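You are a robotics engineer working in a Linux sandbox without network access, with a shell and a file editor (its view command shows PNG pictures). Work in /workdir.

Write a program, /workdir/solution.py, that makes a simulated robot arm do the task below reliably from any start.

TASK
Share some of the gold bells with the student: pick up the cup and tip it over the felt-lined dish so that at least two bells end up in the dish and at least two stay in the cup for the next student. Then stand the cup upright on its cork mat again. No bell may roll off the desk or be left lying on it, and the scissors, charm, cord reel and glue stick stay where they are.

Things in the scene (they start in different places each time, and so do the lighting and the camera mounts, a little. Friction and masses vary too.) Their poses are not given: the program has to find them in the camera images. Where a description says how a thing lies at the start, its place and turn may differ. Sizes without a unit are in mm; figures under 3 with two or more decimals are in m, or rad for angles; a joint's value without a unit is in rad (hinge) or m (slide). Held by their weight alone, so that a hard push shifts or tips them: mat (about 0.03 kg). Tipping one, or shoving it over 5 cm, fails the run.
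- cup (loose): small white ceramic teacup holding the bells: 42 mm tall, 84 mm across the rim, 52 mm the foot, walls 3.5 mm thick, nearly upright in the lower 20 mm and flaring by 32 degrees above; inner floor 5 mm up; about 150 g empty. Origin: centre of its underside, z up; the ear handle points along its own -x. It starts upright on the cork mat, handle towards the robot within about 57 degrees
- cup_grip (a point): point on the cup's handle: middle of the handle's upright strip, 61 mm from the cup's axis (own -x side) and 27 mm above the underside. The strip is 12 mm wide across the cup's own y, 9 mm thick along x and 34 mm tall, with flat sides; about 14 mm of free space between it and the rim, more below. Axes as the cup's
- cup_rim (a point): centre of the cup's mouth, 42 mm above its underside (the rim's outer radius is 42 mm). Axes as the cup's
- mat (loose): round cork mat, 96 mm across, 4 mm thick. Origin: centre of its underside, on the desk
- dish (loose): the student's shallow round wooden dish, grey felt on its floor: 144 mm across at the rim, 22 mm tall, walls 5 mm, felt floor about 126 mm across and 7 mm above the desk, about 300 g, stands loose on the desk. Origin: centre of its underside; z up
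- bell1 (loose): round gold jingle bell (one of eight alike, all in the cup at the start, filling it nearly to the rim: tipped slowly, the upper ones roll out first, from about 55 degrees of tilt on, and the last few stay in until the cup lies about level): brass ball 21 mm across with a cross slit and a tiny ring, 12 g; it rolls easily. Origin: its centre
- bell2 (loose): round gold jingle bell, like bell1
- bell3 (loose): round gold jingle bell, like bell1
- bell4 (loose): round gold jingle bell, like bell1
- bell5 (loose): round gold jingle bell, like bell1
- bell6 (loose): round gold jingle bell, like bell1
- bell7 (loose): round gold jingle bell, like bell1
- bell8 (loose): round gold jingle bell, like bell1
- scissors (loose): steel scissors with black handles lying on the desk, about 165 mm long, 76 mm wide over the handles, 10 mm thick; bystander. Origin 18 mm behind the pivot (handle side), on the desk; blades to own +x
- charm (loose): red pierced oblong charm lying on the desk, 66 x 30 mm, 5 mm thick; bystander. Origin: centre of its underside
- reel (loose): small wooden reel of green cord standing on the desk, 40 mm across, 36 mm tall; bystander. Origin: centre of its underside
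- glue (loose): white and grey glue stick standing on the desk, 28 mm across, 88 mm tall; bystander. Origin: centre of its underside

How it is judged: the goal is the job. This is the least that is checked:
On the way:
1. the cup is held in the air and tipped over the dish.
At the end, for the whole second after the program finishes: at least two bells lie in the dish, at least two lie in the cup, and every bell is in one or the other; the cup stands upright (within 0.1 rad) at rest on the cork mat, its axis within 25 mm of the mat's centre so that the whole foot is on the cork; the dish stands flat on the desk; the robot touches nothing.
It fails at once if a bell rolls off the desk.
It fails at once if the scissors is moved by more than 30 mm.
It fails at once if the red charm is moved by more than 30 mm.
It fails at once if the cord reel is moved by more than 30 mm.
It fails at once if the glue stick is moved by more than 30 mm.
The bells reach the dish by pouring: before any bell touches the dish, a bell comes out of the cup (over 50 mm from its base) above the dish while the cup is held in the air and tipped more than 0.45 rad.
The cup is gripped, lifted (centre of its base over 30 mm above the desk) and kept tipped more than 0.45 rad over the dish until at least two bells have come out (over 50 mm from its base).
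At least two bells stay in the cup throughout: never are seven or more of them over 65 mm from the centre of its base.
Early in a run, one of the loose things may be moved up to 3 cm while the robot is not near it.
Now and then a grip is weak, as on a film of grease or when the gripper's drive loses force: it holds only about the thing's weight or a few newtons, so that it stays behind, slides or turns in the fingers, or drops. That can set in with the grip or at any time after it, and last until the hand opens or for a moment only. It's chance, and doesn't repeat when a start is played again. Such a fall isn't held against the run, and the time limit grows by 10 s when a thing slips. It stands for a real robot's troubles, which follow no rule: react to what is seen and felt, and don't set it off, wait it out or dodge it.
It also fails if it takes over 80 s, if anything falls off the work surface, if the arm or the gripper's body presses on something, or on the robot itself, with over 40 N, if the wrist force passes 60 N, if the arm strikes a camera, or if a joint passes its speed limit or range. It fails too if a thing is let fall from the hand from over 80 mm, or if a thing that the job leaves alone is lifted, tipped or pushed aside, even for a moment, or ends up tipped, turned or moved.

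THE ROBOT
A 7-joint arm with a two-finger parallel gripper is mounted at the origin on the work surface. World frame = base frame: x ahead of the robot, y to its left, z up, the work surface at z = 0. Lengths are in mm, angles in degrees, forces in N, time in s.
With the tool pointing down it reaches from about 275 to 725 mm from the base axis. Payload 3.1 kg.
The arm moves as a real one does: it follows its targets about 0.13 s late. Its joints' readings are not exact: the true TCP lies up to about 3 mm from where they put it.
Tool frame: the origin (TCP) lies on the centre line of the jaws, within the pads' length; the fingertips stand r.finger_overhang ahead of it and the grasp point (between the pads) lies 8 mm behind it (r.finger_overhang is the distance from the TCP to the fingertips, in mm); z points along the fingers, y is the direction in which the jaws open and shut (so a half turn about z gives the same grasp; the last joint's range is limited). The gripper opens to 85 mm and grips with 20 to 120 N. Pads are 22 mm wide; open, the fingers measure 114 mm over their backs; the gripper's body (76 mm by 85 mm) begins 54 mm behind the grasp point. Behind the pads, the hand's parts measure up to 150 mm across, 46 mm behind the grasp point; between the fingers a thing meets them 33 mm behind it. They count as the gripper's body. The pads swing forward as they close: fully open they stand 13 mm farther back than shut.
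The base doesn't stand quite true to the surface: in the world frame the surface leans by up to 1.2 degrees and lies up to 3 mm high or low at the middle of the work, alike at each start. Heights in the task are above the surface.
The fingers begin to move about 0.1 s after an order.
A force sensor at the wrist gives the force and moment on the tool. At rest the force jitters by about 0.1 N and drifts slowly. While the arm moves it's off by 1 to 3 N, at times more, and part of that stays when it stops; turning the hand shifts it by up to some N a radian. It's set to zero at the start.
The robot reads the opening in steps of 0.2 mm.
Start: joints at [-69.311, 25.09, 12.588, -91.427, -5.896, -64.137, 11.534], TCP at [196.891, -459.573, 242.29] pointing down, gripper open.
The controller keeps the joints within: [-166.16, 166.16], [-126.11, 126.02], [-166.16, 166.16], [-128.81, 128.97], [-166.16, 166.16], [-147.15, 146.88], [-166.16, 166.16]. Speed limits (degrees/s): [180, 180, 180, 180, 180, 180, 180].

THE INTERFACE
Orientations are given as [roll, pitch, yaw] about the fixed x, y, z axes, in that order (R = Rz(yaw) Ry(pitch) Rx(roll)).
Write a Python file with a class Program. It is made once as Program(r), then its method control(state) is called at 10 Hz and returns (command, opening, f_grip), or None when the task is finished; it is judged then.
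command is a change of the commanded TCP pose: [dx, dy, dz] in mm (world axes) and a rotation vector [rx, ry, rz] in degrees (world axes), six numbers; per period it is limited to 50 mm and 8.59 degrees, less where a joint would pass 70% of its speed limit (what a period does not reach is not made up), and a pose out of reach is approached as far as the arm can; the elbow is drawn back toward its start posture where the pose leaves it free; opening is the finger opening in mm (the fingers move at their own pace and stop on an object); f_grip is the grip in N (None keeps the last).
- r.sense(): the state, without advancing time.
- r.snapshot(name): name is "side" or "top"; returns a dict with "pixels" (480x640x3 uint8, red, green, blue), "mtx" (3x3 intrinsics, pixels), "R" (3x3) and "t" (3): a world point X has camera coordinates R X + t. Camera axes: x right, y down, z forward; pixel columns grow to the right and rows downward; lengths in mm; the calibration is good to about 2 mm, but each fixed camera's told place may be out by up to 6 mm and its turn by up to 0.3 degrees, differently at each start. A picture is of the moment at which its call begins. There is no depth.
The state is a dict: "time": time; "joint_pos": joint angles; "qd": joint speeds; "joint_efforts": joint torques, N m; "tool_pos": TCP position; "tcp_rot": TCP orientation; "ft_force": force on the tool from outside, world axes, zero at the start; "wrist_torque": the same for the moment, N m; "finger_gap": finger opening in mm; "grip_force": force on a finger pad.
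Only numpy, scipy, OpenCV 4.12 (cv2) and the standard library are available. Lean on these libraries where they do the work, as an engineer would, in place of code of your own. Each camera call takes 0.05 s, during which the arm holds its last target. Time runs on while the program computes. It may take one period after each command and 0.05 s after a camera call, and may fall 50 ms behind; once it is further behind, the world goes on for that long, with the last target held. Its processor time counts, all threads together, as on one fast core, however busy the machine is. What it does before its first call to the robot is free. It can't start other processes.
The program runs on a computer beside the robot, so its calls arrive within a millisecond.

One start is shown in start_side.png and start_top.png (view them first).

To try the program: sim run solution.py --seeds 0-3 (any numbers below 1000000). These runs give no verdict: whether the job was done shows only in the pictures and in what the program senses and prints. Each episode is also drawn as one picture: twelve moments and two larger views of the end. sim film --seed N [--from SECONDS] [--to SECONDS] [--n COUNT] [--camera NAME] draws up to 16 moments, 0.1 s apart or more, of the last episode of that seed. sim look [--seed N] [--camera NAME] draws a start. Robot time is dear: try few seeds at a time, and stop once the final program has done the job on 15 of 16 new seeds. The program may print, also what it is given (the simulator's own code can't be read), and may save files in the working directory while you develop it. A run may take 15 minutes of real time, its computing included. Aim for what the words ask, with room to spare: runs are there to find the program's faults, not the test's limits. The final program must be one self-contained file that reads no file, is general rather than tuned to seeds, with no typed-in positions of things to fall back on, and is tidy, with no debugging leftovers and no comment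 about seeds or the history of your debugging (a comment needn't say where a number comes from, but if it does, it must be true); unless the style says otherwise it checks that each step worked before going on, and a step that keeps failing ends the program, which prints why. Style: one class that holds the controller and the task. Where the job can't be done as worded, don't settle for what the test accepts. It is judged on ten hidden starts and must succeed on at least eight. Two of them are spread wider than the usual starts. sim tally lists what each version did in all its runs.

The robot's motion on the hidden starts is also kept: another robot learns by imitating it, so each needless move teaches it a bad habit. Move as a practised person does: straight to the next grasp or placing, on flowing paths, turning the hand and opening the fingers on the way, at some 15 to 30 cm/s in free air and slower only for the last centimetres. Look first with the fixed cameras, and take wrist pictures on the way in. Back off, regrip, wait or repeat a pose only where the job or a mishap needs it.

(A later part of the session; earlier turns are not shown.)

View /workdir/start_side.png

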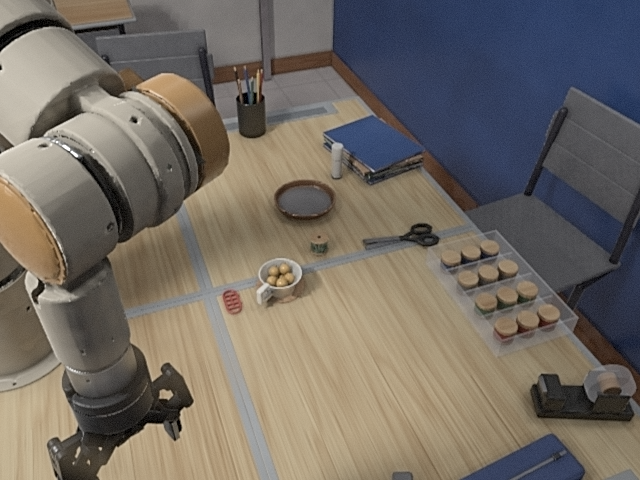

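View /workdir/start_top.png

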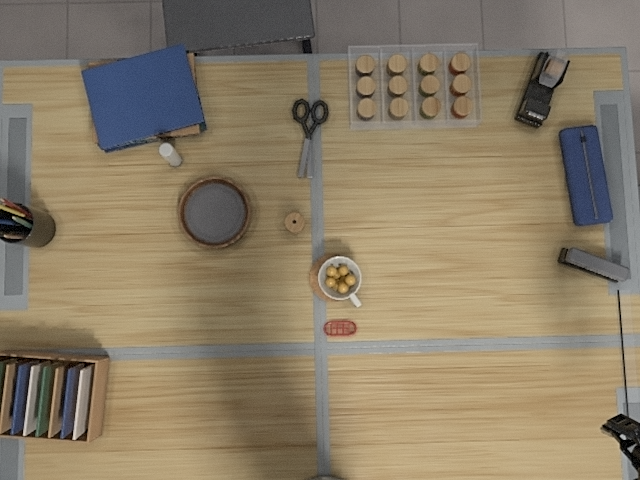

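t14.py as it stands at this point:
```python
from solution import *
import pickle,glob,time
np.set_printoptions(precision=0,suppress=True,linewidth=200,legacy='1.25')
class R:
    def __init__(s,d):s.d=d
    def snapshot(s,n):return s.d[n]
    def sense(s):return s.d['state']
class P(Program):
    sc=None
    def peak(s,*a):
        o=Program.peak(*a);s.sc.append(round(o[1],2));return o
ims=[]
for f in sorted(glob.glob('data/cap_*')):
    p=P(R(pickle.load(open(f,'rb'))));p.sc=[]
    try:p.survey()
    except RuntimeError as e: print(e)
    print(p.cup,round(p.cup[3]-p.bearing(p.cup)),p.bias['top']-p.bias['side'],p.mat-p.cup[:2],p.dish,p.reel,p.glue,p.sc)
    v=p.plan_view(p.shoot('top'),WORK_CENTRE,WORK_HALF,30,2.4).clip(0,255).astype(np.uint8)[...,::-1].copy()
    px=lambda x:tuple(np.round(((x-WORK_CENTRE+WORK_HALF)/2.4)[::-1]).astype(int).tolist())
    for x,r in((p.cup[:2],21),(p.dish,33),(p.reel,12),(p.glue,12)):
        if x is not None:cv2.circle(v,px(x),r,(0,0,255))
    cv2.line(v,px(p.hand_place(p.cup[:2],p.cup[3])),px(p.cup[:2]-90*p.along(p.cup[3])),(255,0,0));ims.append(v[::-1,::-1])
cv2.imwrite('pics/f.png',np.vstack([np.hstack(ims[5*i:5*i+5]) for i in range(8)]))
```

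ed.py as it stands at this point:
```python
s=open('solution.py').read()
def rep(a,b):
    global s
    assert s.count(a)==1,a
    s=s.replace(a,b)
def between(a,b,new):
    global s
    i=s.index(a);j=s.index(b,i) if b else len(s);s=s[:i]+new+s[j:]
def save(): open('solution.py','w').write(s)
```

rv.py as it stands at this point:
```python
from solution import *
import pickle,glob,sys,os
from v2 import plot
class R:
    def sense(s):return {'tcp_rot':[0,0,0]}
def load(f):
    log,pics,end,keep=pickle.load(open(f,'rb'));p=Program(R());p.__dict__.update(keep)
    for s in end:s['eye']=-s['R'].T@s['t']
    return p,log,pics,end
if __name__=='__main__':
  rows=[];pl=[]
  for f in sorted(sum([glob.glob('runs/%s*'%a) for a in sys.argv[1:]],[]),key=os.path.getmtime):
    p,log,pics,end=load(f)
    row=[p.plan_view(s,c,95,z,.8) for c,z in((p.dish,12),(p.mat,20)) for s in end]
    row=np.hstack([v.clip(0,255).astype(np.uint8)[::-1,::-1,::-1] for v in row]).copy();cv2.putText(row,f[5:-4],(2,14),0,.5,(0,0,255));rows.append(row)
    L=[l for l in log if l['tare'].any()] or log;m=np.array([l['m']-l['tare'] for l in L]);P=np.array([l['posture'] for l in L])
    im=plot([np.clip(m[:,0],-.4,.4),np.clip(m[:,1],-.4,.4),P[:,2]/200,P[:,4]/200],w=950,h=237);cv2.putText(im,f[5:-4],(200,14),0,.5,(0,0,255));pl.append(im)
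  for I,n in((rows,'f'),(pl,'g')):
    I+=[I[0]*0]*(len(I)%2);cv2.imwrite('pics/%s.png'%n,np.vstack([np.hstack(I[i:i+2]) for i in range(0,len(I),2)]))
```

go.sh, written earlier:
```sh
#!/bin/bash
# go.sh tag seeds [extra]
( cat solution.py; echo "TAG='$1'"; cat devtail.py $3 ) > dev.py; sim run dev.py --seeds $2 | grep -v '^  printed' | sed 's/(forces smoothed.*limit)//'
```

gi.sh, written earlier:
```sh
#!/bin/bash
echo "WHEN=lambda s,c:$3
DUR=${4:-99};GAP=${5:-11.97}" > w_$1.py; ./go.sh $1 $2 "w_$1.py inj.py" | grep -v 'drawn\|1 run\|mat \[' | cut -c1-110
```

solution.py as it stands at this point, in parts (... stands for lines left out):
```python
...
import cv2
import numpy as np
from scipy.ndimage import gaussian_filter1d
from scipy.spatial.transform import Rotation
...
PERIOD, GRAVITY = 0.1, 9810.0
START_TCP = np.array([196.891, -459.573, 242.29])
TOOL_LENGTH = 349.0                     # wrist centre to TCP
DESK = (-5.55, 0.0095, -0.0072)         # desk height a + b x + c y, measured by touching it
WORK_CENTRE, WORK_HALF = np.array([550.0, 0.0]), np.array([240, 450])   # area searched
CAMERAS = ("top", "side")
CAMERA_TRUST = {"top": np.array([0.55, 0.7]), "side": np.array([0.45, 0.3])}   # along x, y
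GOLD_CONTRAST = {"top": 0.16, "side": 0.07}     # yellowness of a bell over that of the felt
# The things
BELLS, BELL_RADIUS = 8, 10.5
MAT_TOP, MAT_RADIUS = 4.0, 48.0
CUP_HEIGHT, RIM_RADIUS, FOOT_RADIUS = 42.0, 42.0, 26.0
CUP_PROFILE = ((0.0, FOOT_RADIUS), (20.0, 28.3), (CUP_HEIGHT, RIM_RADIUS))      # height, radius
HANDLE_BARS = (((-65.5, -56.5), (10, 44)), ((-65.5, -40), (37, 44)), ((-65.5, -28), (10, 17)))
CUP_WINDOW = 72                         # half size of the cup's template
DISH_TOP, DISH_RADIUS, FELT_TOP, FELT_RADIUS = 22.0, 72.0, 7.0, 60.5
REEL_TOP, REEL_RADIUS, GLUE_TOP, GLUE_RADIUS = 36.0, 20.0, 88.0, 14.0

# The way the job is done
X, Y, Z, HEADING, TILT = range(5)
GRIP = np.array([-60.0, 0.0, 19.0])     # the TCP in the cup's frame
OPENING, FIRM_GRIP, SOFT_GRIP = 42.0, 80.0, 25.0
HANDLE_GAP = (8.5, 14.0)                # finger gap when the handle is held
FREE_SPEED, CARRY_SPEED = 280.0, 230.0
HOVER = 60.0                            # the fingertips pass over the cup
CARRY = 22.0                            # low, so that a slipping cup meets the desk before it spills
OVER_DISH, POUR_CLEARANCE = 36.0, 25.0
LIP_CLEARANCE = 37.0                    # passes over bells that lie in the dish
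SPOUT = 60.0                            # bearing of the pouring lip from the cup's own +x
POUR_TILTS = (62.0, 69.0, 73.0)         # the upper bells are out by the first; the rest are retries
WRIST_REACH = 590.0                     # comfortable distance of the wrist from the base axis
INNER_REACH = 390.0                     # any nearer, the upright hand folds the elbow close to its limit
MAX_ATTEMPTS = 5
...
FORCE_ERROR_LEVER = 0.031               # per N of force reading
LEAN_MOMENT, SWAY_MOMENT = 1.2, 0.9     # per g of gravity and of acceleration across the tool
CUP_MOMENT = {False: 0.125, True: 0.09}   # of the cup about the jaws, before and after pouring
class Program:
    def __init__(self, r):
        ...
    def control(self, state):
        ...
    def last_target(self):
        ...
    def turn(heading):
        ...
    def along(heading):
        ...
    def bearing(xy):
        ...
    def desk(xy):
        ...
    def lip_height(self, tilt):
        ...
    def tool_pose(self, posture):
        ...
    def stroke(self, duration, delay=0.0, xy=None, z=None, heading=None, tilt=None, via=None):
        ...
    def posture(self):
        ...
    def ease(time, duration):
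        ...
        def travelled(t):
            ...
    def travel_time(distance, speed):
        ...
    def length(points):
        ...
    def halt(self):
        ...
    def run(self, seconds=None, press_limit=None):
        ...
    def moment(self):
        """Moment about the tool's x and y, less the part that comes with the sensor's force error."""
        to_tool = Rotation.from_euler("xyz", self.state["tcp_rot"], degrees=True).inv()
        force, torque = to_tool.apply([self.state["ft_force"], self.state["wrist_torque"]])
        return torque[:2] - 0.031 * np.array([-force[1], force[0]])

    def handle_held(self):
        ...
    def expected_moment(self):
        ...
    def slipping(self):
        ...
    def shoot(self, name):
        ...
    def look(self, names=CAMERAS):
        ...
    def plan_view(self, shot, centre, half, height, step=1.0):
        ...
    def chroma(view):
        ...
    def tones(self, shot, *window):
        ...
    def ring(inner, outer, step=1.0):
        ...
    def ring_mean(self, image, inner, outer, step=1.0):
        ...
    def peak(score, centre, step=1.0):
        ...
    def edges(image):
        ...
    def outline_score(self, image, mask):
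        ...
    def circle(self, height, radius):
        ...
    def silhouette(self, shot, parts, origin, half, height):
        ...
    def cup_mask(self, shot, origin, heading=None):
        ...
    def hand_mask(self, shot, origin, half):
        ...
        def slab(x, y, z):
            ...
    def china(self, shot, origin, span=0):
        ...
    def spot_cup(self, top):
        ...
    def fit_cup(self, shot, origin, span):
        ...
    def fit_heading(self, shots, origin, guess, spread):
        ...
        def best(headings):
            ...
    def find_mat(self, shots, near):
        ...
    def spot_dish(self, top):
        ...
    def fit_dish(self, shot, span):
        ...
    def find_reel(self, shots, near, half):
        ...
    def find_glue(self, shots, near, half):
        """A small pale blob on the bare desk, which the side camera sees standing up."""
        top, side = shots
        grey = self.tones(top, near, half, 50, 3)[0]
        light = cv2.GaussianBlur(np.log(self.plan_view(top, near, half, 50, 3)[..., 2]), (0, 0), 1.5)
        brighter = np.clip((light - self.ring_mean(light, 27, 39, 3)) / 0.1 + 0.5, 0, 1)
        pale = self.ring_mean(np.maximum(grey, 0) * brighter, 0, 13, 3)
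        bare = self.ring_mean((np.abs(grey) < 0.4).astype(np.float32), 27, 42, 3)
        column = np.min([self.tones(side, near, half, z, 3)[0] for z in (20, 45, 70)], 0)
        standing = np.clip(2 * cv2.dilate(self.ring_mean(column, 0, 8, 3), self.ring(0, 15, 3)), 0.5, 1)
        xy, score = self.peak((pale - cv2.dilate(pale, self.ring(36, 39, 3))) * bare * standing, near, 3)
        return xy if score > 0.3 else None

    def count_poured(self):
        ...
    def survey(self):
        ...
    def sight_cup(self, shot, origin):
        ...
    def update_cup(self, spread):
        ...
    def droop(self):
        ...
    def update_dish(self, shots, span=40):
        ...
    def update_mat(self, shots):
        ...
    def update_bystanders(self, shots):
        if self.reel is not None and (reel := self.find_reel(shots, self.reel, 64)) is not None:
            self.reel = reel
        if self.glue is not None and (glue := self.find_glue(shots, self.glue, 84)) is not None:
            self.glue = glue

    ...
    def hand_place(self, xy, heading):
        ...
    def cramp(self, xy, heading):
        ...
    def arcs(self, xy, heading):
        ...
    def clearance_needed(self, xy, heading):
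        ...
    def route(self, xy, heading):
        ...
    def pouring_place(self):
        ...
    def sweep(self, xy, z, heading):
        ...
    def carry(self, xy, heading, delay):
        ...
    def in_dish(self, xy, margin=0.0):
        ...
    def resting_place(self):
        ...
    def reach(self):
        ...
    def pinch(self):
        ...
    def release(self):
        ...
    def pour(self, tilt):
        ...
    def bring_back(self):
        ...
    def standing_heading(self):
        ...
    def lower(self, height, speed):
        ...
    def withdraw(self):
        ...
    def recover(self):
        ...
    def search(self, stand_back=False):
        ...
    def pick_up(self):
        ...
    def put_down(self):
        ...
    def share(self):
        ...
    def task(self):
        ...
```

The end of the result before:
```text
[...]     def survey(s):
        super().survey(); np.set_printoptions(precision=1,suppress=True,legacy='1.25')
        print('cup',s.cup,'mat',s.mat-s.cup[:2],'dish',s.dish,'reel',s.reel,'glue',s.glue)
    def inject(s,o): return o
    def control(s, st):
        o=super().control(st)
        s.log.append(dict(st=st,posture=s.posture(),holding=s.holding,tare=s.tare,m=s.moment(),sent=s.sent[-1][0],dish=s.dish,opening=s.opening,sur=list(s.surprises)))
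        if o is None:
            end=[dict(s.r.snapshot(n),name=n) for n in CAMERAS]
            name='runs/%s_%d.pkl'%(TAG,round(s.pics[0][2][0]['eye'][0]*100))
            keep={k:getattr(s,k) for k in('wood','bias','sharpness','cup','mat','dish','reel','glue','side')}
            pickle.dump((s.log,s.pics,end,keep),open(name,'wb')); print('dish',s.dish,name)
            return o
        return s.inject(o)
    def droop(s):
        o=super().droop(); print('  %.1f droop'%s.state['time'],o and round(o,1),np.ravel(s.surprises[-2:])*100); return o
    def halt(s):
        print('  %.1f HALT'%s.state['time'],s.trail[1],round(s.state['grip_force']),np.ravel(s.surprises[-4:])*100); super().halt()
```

```bash
cd /workdir && python3 t14.py | awk '{print NR, $0}' | cut -c1-170
```

View /workdir/pics/f.png

```text
1 [445. 223.   4.  29.] 2 [ -6. -19.] [8. 7.] [ 520. -111.] [644.  18.] [715. 270.] [0.81, 0.68, 0.23, 0.32, 1.11, 0.43, 0.87]
2 [574. -74.   4.  10.] 17 [-1. -5.] [10. -8.] [544. 165.] [598.  22.] [697. 312.] [0.78, 0.68, 0.3, 0.43, 1.09, 0.41, 0.87]
3 [ 499. -163.    4.  -24.] -6 [-8. -1.] [ 2. -1.] [559. 210.] [598.  14.] [703. 219.] [0.87, 0.73, 0.38, 0.39, 1.13, 0.4, 0.87]
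4 [520. 172.   4.  23.] 5 [-3. -1.] [ 10. -14.] [ 664. -210.] [588.  14.] [694. 228.] [0.78, 0.67, 0.42, 0.36, 1.03, 0.43, 0.85]
5 [611. 136.   4. -58.] -71 [ -9. -15.] [ 4. -7.] [ 478. -135.] [592. -28.] [691. 282.] [0.72, 0.61, 0.19, 0.56, 1.13, 0.43, 0.82]
6 [526. 173.   4.  42.] 24 [-3. -4.] [-10.   7.] [610. -30.] [744.  96.] [664. 297.] [0.89, 0.76, 0.38, 0.35, 1.18, 0.44, 0.84]
7 [490. 270.   4. -30.] -59 [-7.  1.] [-10.   1.] [ 475. -186.] [594. -34.] [706. 339.] [0.73, 0.65, 0.33, 0.44, 1.15, 0.45, 0.78]
8 [628. -68.   4. -34.] -28 [-3. -5.] [-6. -7.] [547. 222.] [514.  12.] [682. 243.] [0.79, 0.65, 0.23, 0.37, 1.2, 0.4, 0.68]
9 [ 491. -157.    4.   36.] 54 [ 0. 12.] [-10. -19.] [454. 126.] [622.  20.] [703. 267.] [0.7, 0.65, 0.33, 0.26, 1.19, 0.46, 0.88]
10 [490. 179.   4. -31.] -51 [ 5. 10.] [-3. -3.] [ 505. -267.] [578.   2.] [745. 198.] [0.85, 0.71, 0.28, 0.36, 1.21, 0.44, 0.86]
11 [474. -86.   4. -52.] -42 [15. -3.] [3. 1.] [493. 123.] [604. -28.] [685. 258.] [0.86, 0.77, 0.27, 0.25, 1.12, 0.45, 0.89]
12 [544. 168.   4. -62.] -79 [5. 9.] [ 8. -2.] [ 634. -225.] [554. -12.] [730. 309.] [0.86, 0.74, 0.25, 0.27, 1.15, 0.45, 0.68]
13 [525. 314.   4.  42.] 11 [  1. -14.] [-2. 11.] [ 571. -183.] [598.  10.] [310. 450.] [0.73, 0.68, 0.28, 0.45, 1.08, 0.45, 0.7]
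14 [488. 116.   4. -32.] -45 [-9. -6.] [-4. -2.] [ 514. -228.] [612. -28.] [709. 279.] [0.77, 0.64, 0.27, 0.51, 1.16, 0.41, 0.84]
15 [ 454. -264.    4.   -8.] 22 [ 2. -8.] [2. 8.] [667. 141.] [594.   2.] [697. 288.] [0.79, 0.69, 0.44, 0.38, 1.12, 0.42, 0.86]
16 [ 620. -270.    4.    4.] 28 [7. 9.] [10.  6.] [658. 117.] [550. -14.] [688. 246.] [0.79, 0.74, 0.4, 0.32, 1.17, 0.44, 0.86]
17 [519.  51.   4. -48.] -54 [ 5. -7.] [-1. -5.] [ 619. -282.] [386.  86.] [718. 228.] [0.91, 0.78, 0.31, 0.32, 1.15, 0.37, 0.96]
18 [547. 212.   4.  26.] 5 [ 5. -2.] [ 5. -2.] [ 655. -141.] [582.  30.] [742. 225.] [0.8, 0.69, 0.31, 0.25, 1.05, 0.44, 0.78]
19 [ 551. -272.    4.   38.] 64 [ 9. -4.] [-11.   8.] [643. 291.] [564.  30.] [736. 231.] [0.66, 0.6, 0.4, 0.43, 1.12, 0.43, 0.79]
20 [521. 300.   4.  -3.] -33 [4. 2.] [-16.  -4.] [ 601. -348.] [576. -16.] [703. 306.] [0.76, 0.66, 0.29, 0.24, 1.16, 0.46, 0.85]
21 [660.  87.   4.  -4.] -12 [-11.  -3.] [-8.  7.] [ 610. -225.] [596.  -6.] [667. 270.] [0.77, 0.66, 0.26, 0.26, 1.16, 0.45, 0.87]
22 [499. 180.   4.  53.] 33 [3. 8.] [ 14. -10.] [ 604. -252.] [616. -38.] [700. 345.] [0.65, 0.57, 0.3, 0.39, 1.07, 0.44, 0.52]
23 [474. 130.   4.  38.] 23 [ 9. -5.] [-13.   6.] [ 664. -195.] [514.  14.] [727. 225.] [0.83, 0.74, 0.32, 0.26, 1.03, 0.44, 0.89]
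24 [ 621. -148.    4.   39.] 52 [-1. -8.] [-10.  -4.] [568.  99.] [606.  -8.] [685. 255.] [0.76, 0.62, 0.37, 0.29, 1.15, 0.45, 0.83]
25 [ 454. -127.    4.   74.] 90 [-15.   1.] [1. 3.] [643. 210.] [584. -32.] [727. 312.] [0.86, 0.76, 0.46, 0.39, 1.17, 0.46, 0.46]
26 [461. 114.   4. -33.] -47 [ 5. -1.] [ 9. -6.] [553. -60.] [682. -24.] [724. 189.] [0.86, 0.71, 0.31, 0.49, 1.04, 0.44, 0.89]
27 [522.  40.   4.  27.] 23 [0. 1.] [  8. -18.] [ 520. -144.] [626. -24.] [694. 231.] [0.78, 0.69, 0.24, 0.33, 1.1, 0.46, 0.68]
28 [449. 172.   4. -59.] -80 [-4.  3.] [  8. -12.] [ 427. -132.] [590.  26.] [730. 270.] [0.78, 0.66, 0.32, 0.61, 1.15, 0.45, 0.82]
29 [ 365. -264.    4.   42.] 78 [-6. -3.] [ 5. -9.] [670. 231.] [624. -14.] [688. 357.] [0.79, 0.59, 0.41, 0.42, 1.06, 0.46, 0.89]
30 [ 485. -198.    4.   36.] 58 [ -1. -11.] [14.  4.] [424. 183.] [586.   0.] [694. 237.] [0.68, 0.61, 0.38, 0.46, 1.13, 0.42, 0.89]
31 [ 510. -223.    4.  -46.] -22 [-1. -7.] [5. 6.] [520.  60.] [ 490. -110.] [685. 249.] [0.83, 0.71, 0.43, 0.4, 1.12, 0.43, 0.69]
32 [606. 312.   4.  47.] 20 [ 2. -1.] [ -6. -13.] [454. -93.] [608. -14.] [685. 222.] [0.82, 0.73, 0.36, 0.47, 1.14, 0.46, 0.85]
33 [663. -61.   4. -10.] -5 [-8.  7.] [  9. -11.] [508. 216.] [634.  28.] [694. 273.] [0.72, 0.62, 0.23, 0.38, 1.18, 0.45, 0.85]
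34 [ 629. -151.    4.  -60.] -46 [ 6. -1.] [ 2. -4.] [667.  87.] [558. -28.] [313. 450.] [0.87, 0.73, 0.35, 0.44, 1.12, 0.41, 0.67]
35 [631. 218.   4. -57.] -76 [ 4. 14.] [-4. -6.] [ 439. -180.] [598. -12.] [706. 300.] [0.74, 0.62, 0.22, 0.31, 1.11, 0.47, 0.76]
36 [515. 190.   4. -44.] -64 [ -7. -19.] [-4. -9.] [ 478. -213.] [622.  12.] [313. 450.] [0.65, 0.57, 0.28, 0.34, 1.13, 0.44, 0.68]
37 [614.  19.   4. -55.] -57 [ 2. -4.] [-9. -2.] [ 502. -270.] [532. -44.] [697. 294.] [0.67, 0.52, 0.27, 0.33, 1.09, 0.46, 0.84]
38 [474. 196.   4.  41.] 19 [  4. -10.] [  2. -14.] [ 562. -135.] [584. -16.] [706. 246.] [0.76, 0.67, 0.25, 0.29, 1.13, 0.46, 0.6]
39 [624. 201.   4. -30.] -48 [-7. -3.] [-5. -1.] [ 577. -282.] [614. -24.] [706. 243.] [0.69, 0.6, 0.33, 0.31, 1.07, 0.42, 0.92]
40 [516. 217.   4. -42.] -65 [-9. -9.] [-6.  8.] [ 553. -171.] [602. -34.] [715. 240.] [0.79, 0.7, 0.18, 0.45, 1.12, 0.42, 0.72]
```

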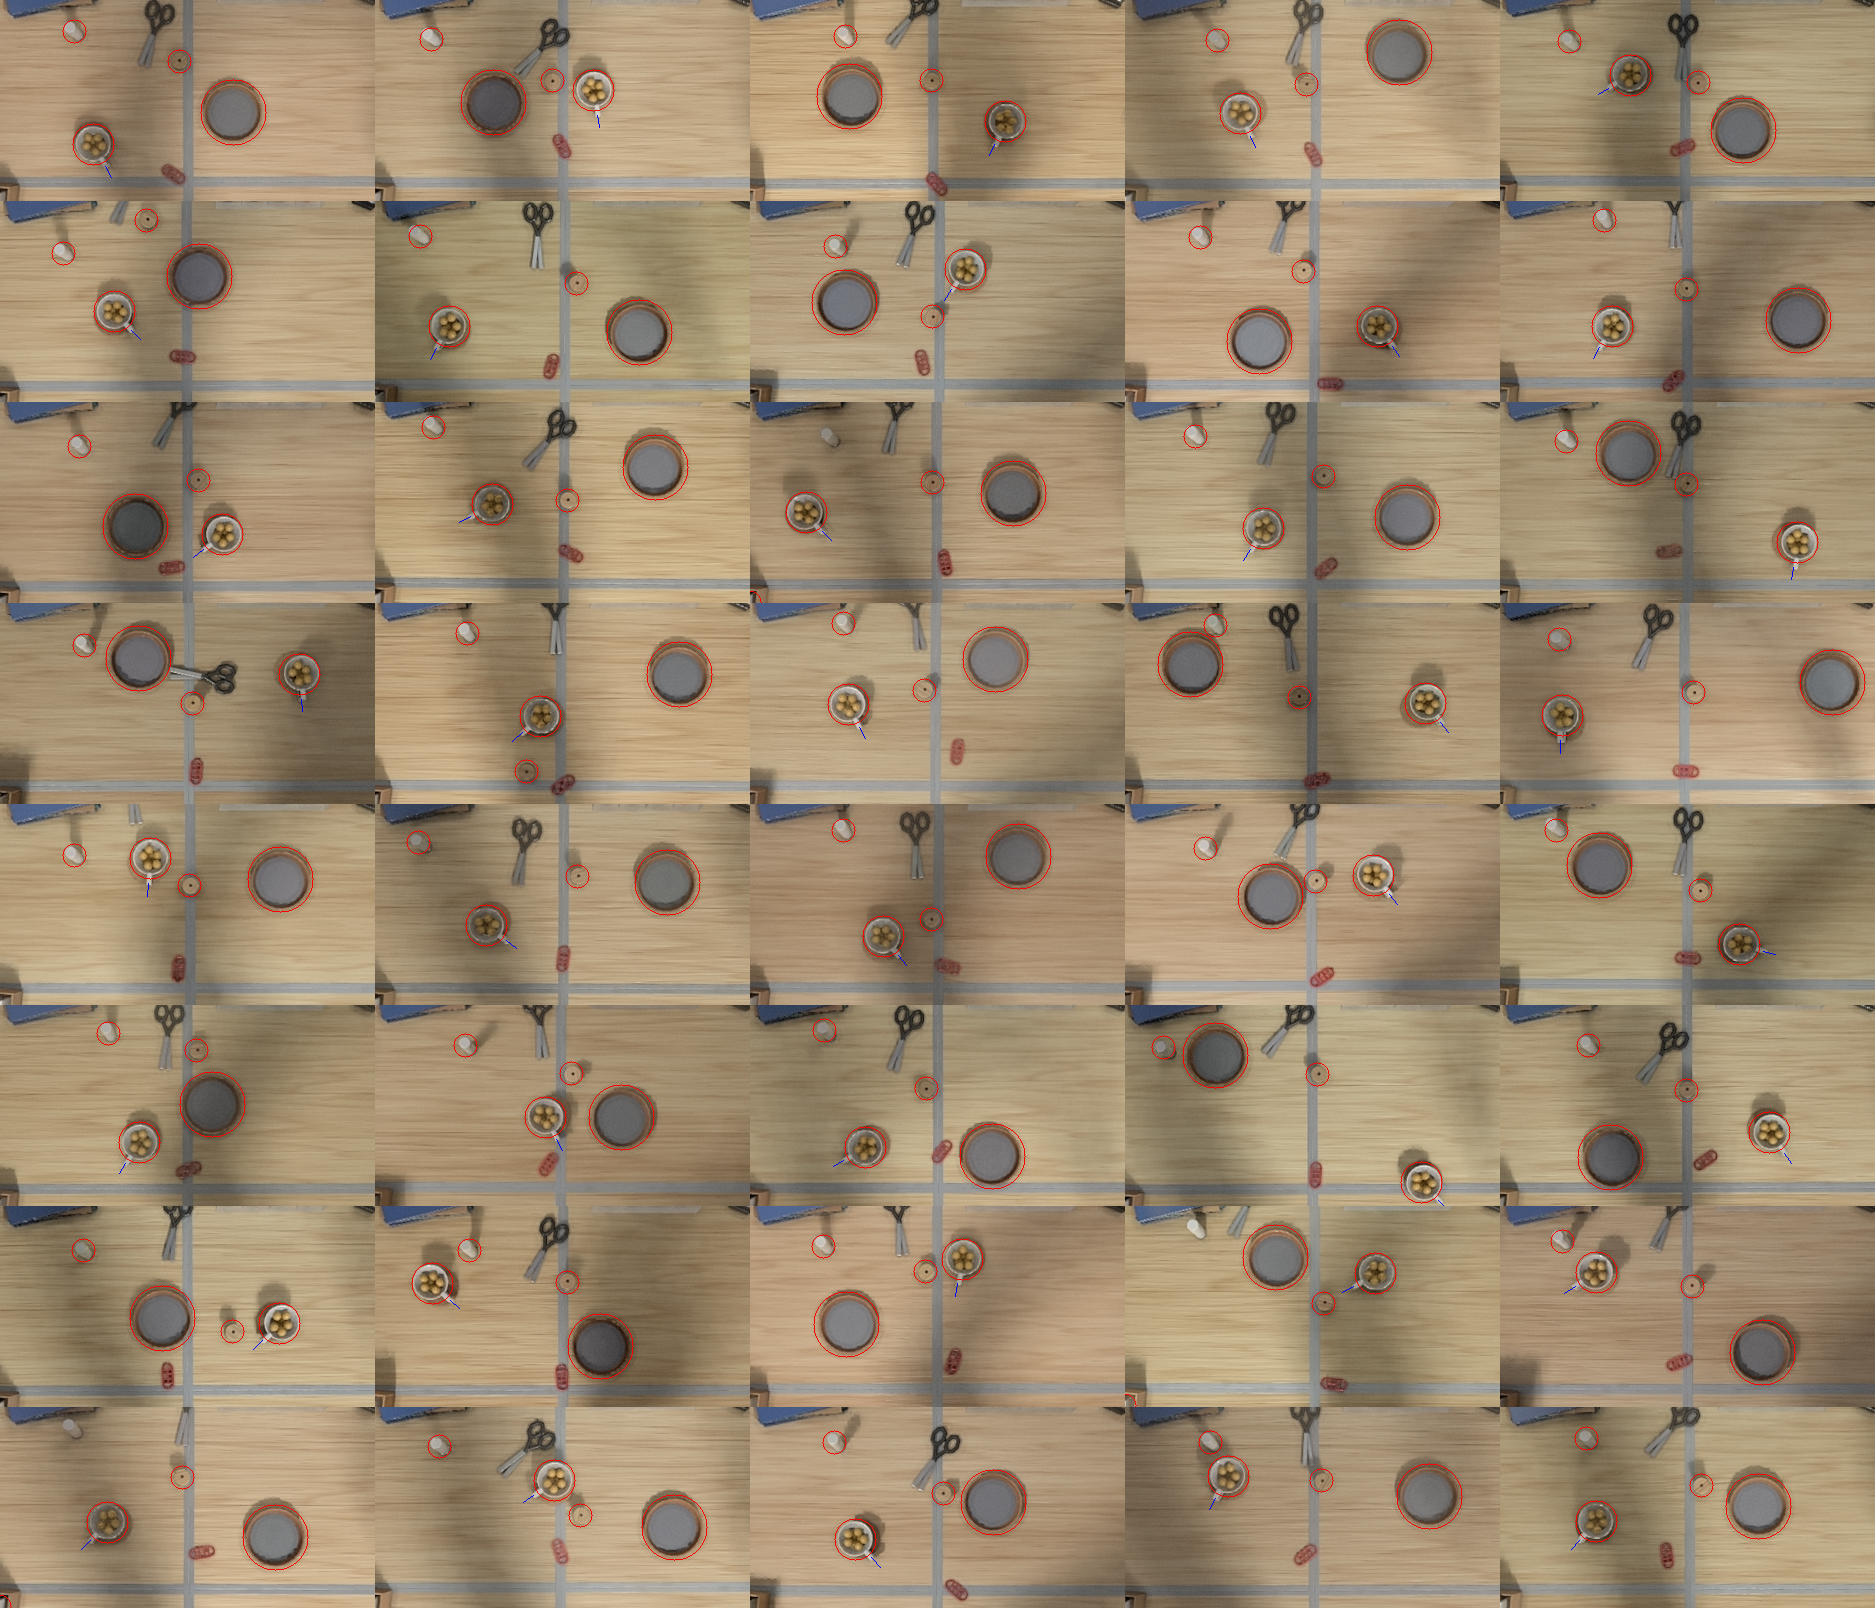

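```bash
cd /workdir && cat > e30.py <<'E'
from ed import *
rep("return torque[:2] - 0.031 * np.array","return torque[:2] - FORCE_ERROR_LEVER * np.array")
rep("X, Y, Z, HEADING, TILT = range(5)","Z, HEADING, TILT = 2, 3, 4              # places in a posture")
rep("DISH_TOP, DISH_RADIUS, FELT_TOP, FELT_RADIUS = 22.0, 72.0, 7.0, 60.5\n","DISH_TOP, DISH_RADIUS = 22.0, 72.0\nFELT_TOP, FELT_RADIUS = 7.0, 60.5       # as far as the felt shows grey\n")
rep("""        top, side = shots
        grey = self.tones(top, near, half, 50, 3)[0]
""","""        top, side = shots
        border = 14                     # cells, so that the rings lie whole within the view
        half = half + 3 * border
        grey = self.tones(top, near, half, 50, 3)[0]
""")
rep("""        xy, score = self.peak((pale - cv2.dilate(pale, self.ring(36, 39, 3))) * bare * standing, near, 3)
""","""        fit = (pale - cv2.dilate(pale, self.ring(36, 39, 3))) * bare * standing
        xy, score = self.peak(fit[border:-border, border:-border], near, 3)
""")
rep("self.find_glue(shots, self.glue, 84)","self.find_glue(shots, self.glue, 45)")
save()
E
python3 e30.py; grep -n '\bX\b\|\bY\b' solution.py; python3 t14.py | awk '{print NR, $0}' | sed 's/.*\] \(\[[^]]*\]\|None\) \[.*, \(.*\)\]$/\1 \2/' | paste - - - -; sed "s#data/cap_#old/cap_#; s/range(8)/range(4)/" t14.py > t15.py; ls old | head -3;  python3 t15.py | sed 's/.*\] \(\[[^]]*\]\|None\) \[.*, \(.*\)\]$/\1 \2/' | paste - - - -
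```

```text
[715. 270.] 0.87	[697. 312.] 0.87	[703. 219.] 0.87	[694. 228.] 0.85
[691. 282.] 0.82	[664. 297.] 0.84	[706. 339.] 0.78	[682. 243.] 0.68
[703. 267.] 0.88	[745. 198.] 0.86	[685. 258.] 0.89	[730. 309.] 0.68
[709. 261.] 0.66	[709. 279.] 0.84	[697. 288.] 0.86	[688. 246.] 0.86
[718. 228.] 0.96	[742. 225.] 0.78	[736. 231.] 0.79	[703. 306.] 0.85
[667. 270.] 0.87	[700. 345.] 0.52	[727. 225.] 0.89	[685. 255.] 0.83
[730. 312.] 0.54	[724. 189.] 0.89	[694. 231.] 0.68	[730. 270.] 0.82
[688. 357.] 0.89	[694. 237.] 0.89	[685. 249.] 0.69	[685. 222.] 0.85
[694. 273.] 0.85	[730. 276.] 0.66	[706. 300.] 0.76	[736. 276.] 0.7
[697. 294.] 0.84	[706. 246.] 0.6	[706. 243.] 0.92	[715. 240.] 0.72
cap_1799223218799504953.pkl
cap_1799223218884590483.pkl
cap_1799223220448983802.pkl
[730. 282.] 0.4	[718. 282.] 0.84	[736. 255.] 0.81	[700. 249.] 0.88
[703. 324.] 0.77	[703. 282.] 0.84	[718. 273.] 0.87	[712. 291.] 0.89
[694. 252.] 0.66	[739. 213.] 0.83	[730. 297.] 0.74	[697. 213.] 0.85
[679. 261.] 0.87	[697. 300.] 0.56	[697. 327.] 0.77	[715. 240.] 0.65
[715. 255.] 0.57	[733. 234.] 0.81	[724. 306.] 0.57	[703. 237.] 0.86
[733. 249.] 0.87	[727. 228.] 0.89	[700. 291.] 0.81	[727. 243.] 0.86
```

```bash
cd /workdir && for s in 138 128 124 107 118; do ./go.sh h$s $s; done; python3 rv.py h1
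```

```text
seed 138: stopped at 15.76 s: the force at the wrist passed 60 N (15.76 s)
  peaks : {'wrist_N': 61.41, 'joint_speed': 0.28}
      0.0 mat [-5. -1.] 0.31
    cup [623.9 201.1   4.  -30.1] mat [-5. -1.] dish [ 577. -282.] reel [614. -24.] glue [706. 243.]
      3.0 cup True [0. 0. 0. 0.]
      4.7 dish top [-19.  14.] 0.56
      5.5 droop 4.7 [-2.3 -1.   7.9  3.3]
      7.1 dish top [0. 0.] 0.58
      8.4 droop None [ -0.8  17.4 -17.8   1.6]
      11.3 mat [1. 3.] 0.31
      11.9 HALT [ 541.4 -312.    36.     9.3   52.8] 20 [ -8.6   1.3  -8.6   2.1  -3.4  -1.4 -18.5  10.5]
      12.2 dish top [-3.  1.] 0.22
      12.2 dish side [-3. -3.] 0.27
      14.2 HALT [ 573.7 -267.9   18.4    9.3    0. ] 83 [ -8.6   1.3  -8.6   2.1  -3.4  -1.4 -18.5  10.5]
    15.2 s: the cup slipped in the grip
      15.3 dish top [14. 39.] 0.06
      15.3 dish side [ 8. 12.] 0.24
      15.7 mat [0. 3.] 0.36
seed 138 drawn, picture: /workdir/pics/film_126_138.png
1 run
seed 128: ran (18.05 s)
  peaks : {'wrist_N': 6.48, 'joint_speed': 0.36}
      0.0 mat [ 5. -9.] 0.42
    cup [ 365.3 -263.9    4.    42.2] mat [ 5. -9.] dish [670. 231.] reel [624. -14.] glue [688. 357.]
      1.3 cup True [0. 0. 0. 0.]
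      3.0 dish top [-1.  1.] 0.55
      3.9 droop None [-0.8 -2.9 -0.7 -2.6]
      5.7 dish top [-22. -12.] 0.53
      9.9 mat [ 0. -1.] 0.34
      14.2 dish top [ 0. -2.] 0.47
      16.6 cup True [0. 0. 0. 0.]
    Done: about 5 bells are in the dish and the cup is back on its mat.
    dish [647. 220.] runs/h128_46795.pkl
seed 128 drawn, picture: /workdir/pics/film_127_128.png
1 run
seed 124: ran (16.85 s)
  peaks : {'wrist_N': 4.78, 'joint_speed': 0.44}
      0.0 mat [1. 3.] 0.39
    cup [ 454.2 -126.7    4.    74.4] mat [1. 3.] dish [643. 210.] reel [584. -32.] glue [730. 312.]
      1.7 cup True [0. 0. 0. 0.]
      3.4 dish top [-15. -26.] 0.63
      4.2 droop None [-1.6 -3.3 -0.9 -3.3]
      5.2 dish top [0. 0.] 0.64
      5.3 droop None [ 9.4  8.8 15.2  6.6]
      5.7 droop None [ 5.2 -4.2 10.1  3. ]
      6.3 droop None [14.9  2.9 16.2  5.2]
      9.5 mat [0. 0.] 0.28
      12.4 droop -1.4 [19.3  2.4 19.   2.5]
      12.9 dish top [0. 0.] 0.5
      15.4 cup True [0. 0. 0. 0.]
    Done: about 5 bells are in the dish and the cup is back on its mat.
    dish [628. 184.] runs/h124_47145.pkl
seed 124 drawn, picture: /workdir/pics/film_128_124.png
1 run
seed 107: ran (19.15 s)
  peaks : {'wrist_N': 4.19, 'joint_speed': 0.33}
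      0.0 mat [-10.   1.] 0.44
    cup [489.9 270.3   4.  -30.1] mat [-10.   1.] dish [ 475. -186.] reel [594. -34.] glue [706. 339.]
      3.1 cup True [0. 0. 0. 0.]
      4.8 dish top [-13. -24.] 0.64
      5.7 droop 6.7 [2.3 3.7 1.4 4.1]
      7.1 dish top [0. 0.] 0.64
      11.3 mat [1. 0.] 0.59
      15.2 dish top [0. 0.] 0.53
      17.7 cup True [-5. -5.  0.  2.]
    Done: about 5 bells are in the dish and the cup is back on its mat.
    dish [ 462. -210.] runs/h107_43270.pkl
seed 107 drawn, picture: /workdir/pics/film_129_107.png
1 run
seed 118: ran (18.65 s)
  peaks : {'wrist_N': 4.17, 'joint_speed': 0.35}
      0.0 mat [-11.   8.] 0.43
    cup [ 551.1 -272.2    4.    37.7] mat [-11.   8.] dish [643. 291.] reel [564.  30.] glue [736. 231.]
      1.5 cup True [0. 0. 0. 0.]
      3.1 dish top [-15.   4.] 0.63
      4.0 droop None [-1.4 -3.2  2.5 -2. ]
      6.0 dish top [-2. -1.] 0.37
      10.2 mat [ 1. -2.] 0.63
      14.8 dish top [1. 0.] 0.52
      17.2 cup True [0. 0. 0. 0.]
    Done: about 5 bells are in the dish and the cup is back on its mat.
    dish [626. 294.] runs/h118_44452.pkl
seed 118 drawn, picture: /workdir/pics/film_130_118.png
1 run
```

```bash
cd /workdir && sim film --seed 138 --from 11.3 --to 15.76 --n 16 --camera side
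```

View /workdir/pics/film_126_138.png

```text
picture: /workdir/pics/part_1_138.png
```

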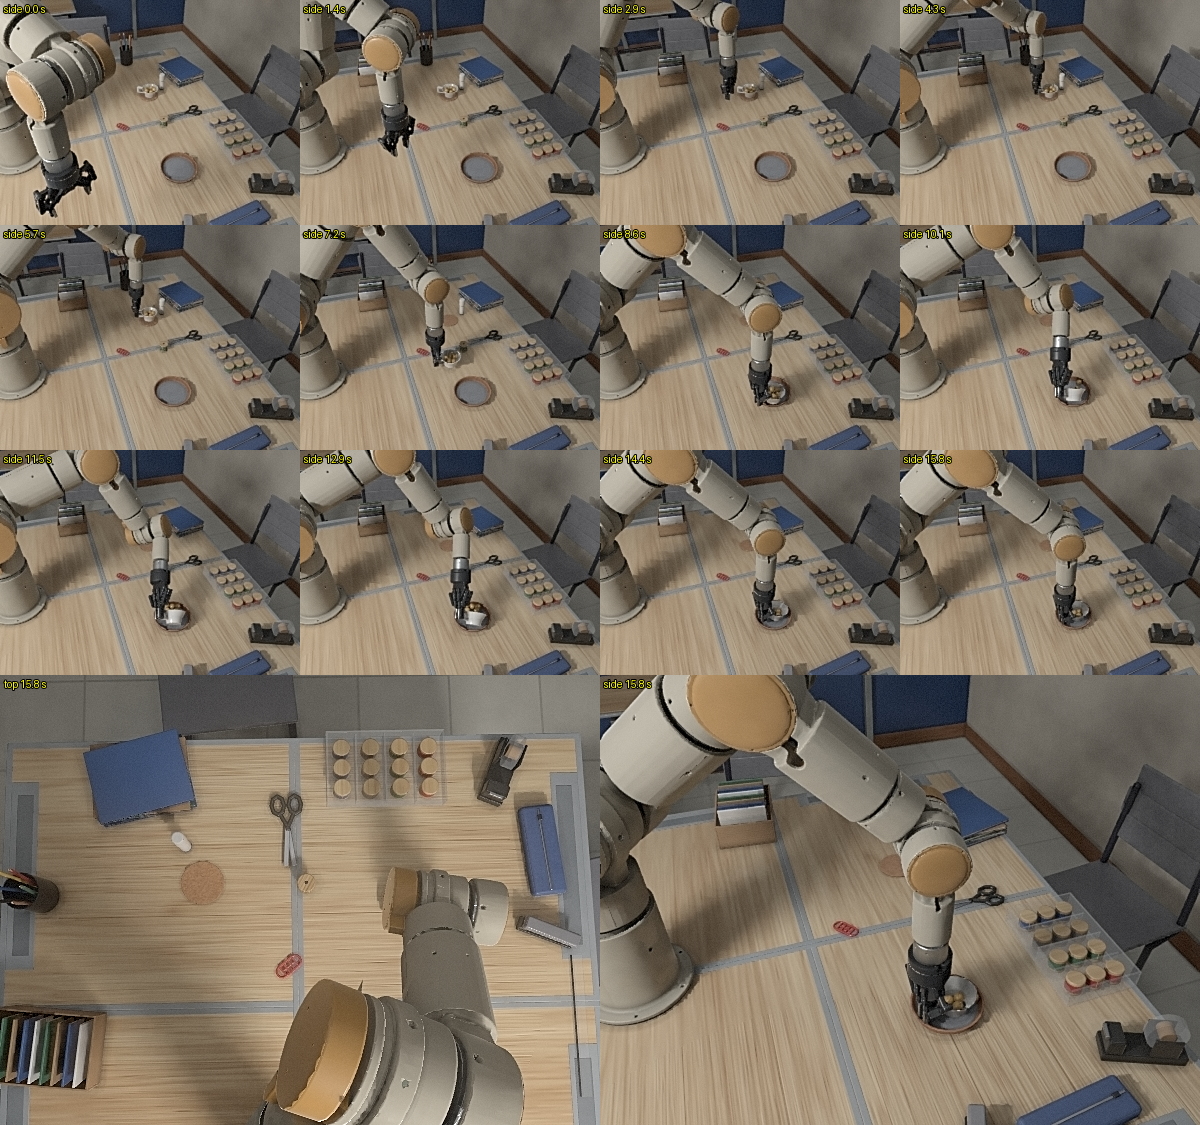

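View /workdir/pics/part_1_138.png

```bash
cd /workdir && cat t10.py gi.sh; ls runs | grep h138; cat inj*.py 2>/dev/null | head -40; sim film --help
```

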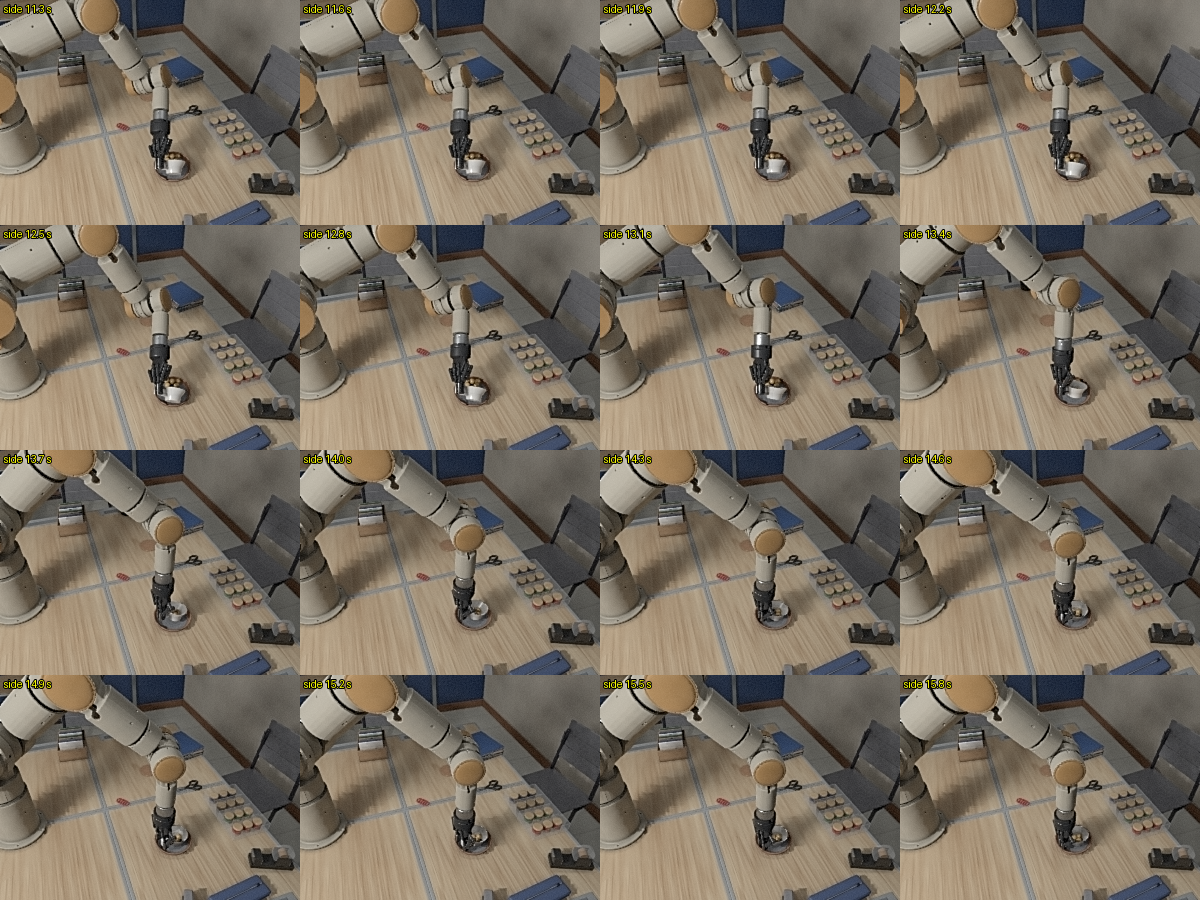

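```text
from rv import *
np.set_printoptions(precision=2,suppress=True,linewidth=220)
p,log,pics,end=load(glob.glob('runs/*%s*'%sys.argv[1])[0])
for k,l in enumerate(log):
    st=l['st']
    if float(sys.argv[2])<=st['time']<=float(sys.argv[3]):print('%.2f'%st['time'],l['posture'].round(),(st['tool_pos']-log[k-2]['sent']).round(1),st['ft_force'].round(1),l['m']-l['tare'],l['sur'][-1:] ,st['finger_gap'],round(st['grip_force']),l['holding'])
#!/bin/bash
echo "WHEN=lambda s,c:$3
DUR=${4:-99};GAP=${5:-11.97}" > w_$1.py; ./go.sh $1 $2 "w_$1.py inj.py" | grep -v 'drawn\|1 run\|mat \[' | cut -c1-110
_B2=Program
class Program(_B2):
    t0=None; weak=False; shown=None
    def control(s,st):
        if s.t0 is not None and s.clock<s.t1+.25 and s.opening==0 and st['finger_gap']>8: st=dict(st,grip_force=78.,finger_gap=11.)
        return super().control(st)
    def inject(s,o):
        c=s.posture()
        if s.t0 is None and s.holding and WHEN(s,c): s.t0=s.clock; s.t1=s.clock+DUR; print('inject %.1f'%s.state['time'],c)
        if s.t0 is not None and s.clock<s.t1:
            if o[1]>0: s.t1=s.clock-1
            else: return o[0],GAP,20
        return o
_B2=Program
class Program(_B2):
    t0=None
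    def slipping(s): return False
    def inject(s,o):
        c=s.posture()
        if s.t0 is None and s.holding and WHEN(s,c): s.t0=s.clock; print('inject',s.state['time'],c)
        if s.t0 is not None:
            print(round(s.clock-s.t0,1),s.state['finger_gap'],round(s.state['grip_force'],1),(s.moment()-s.tare).round(2)*100,s.state['ft_force'],c)
            s.look() if round((s.clock-s.t0)*10)%3==0 else 0
            if s.clock>s.t0+1.45: s.steps=iter(())
            return o[0],11.9,20
        return o
usage: sim film [-h] [--seed SEED] [--from START] [--to STOP] [--n N]
                [--camera CAMERA]

options:
  -h, --help       show this help message and exit
  --seed SEED
  --from START
  --to STOP
  --n N
  --camera CAMERA
```

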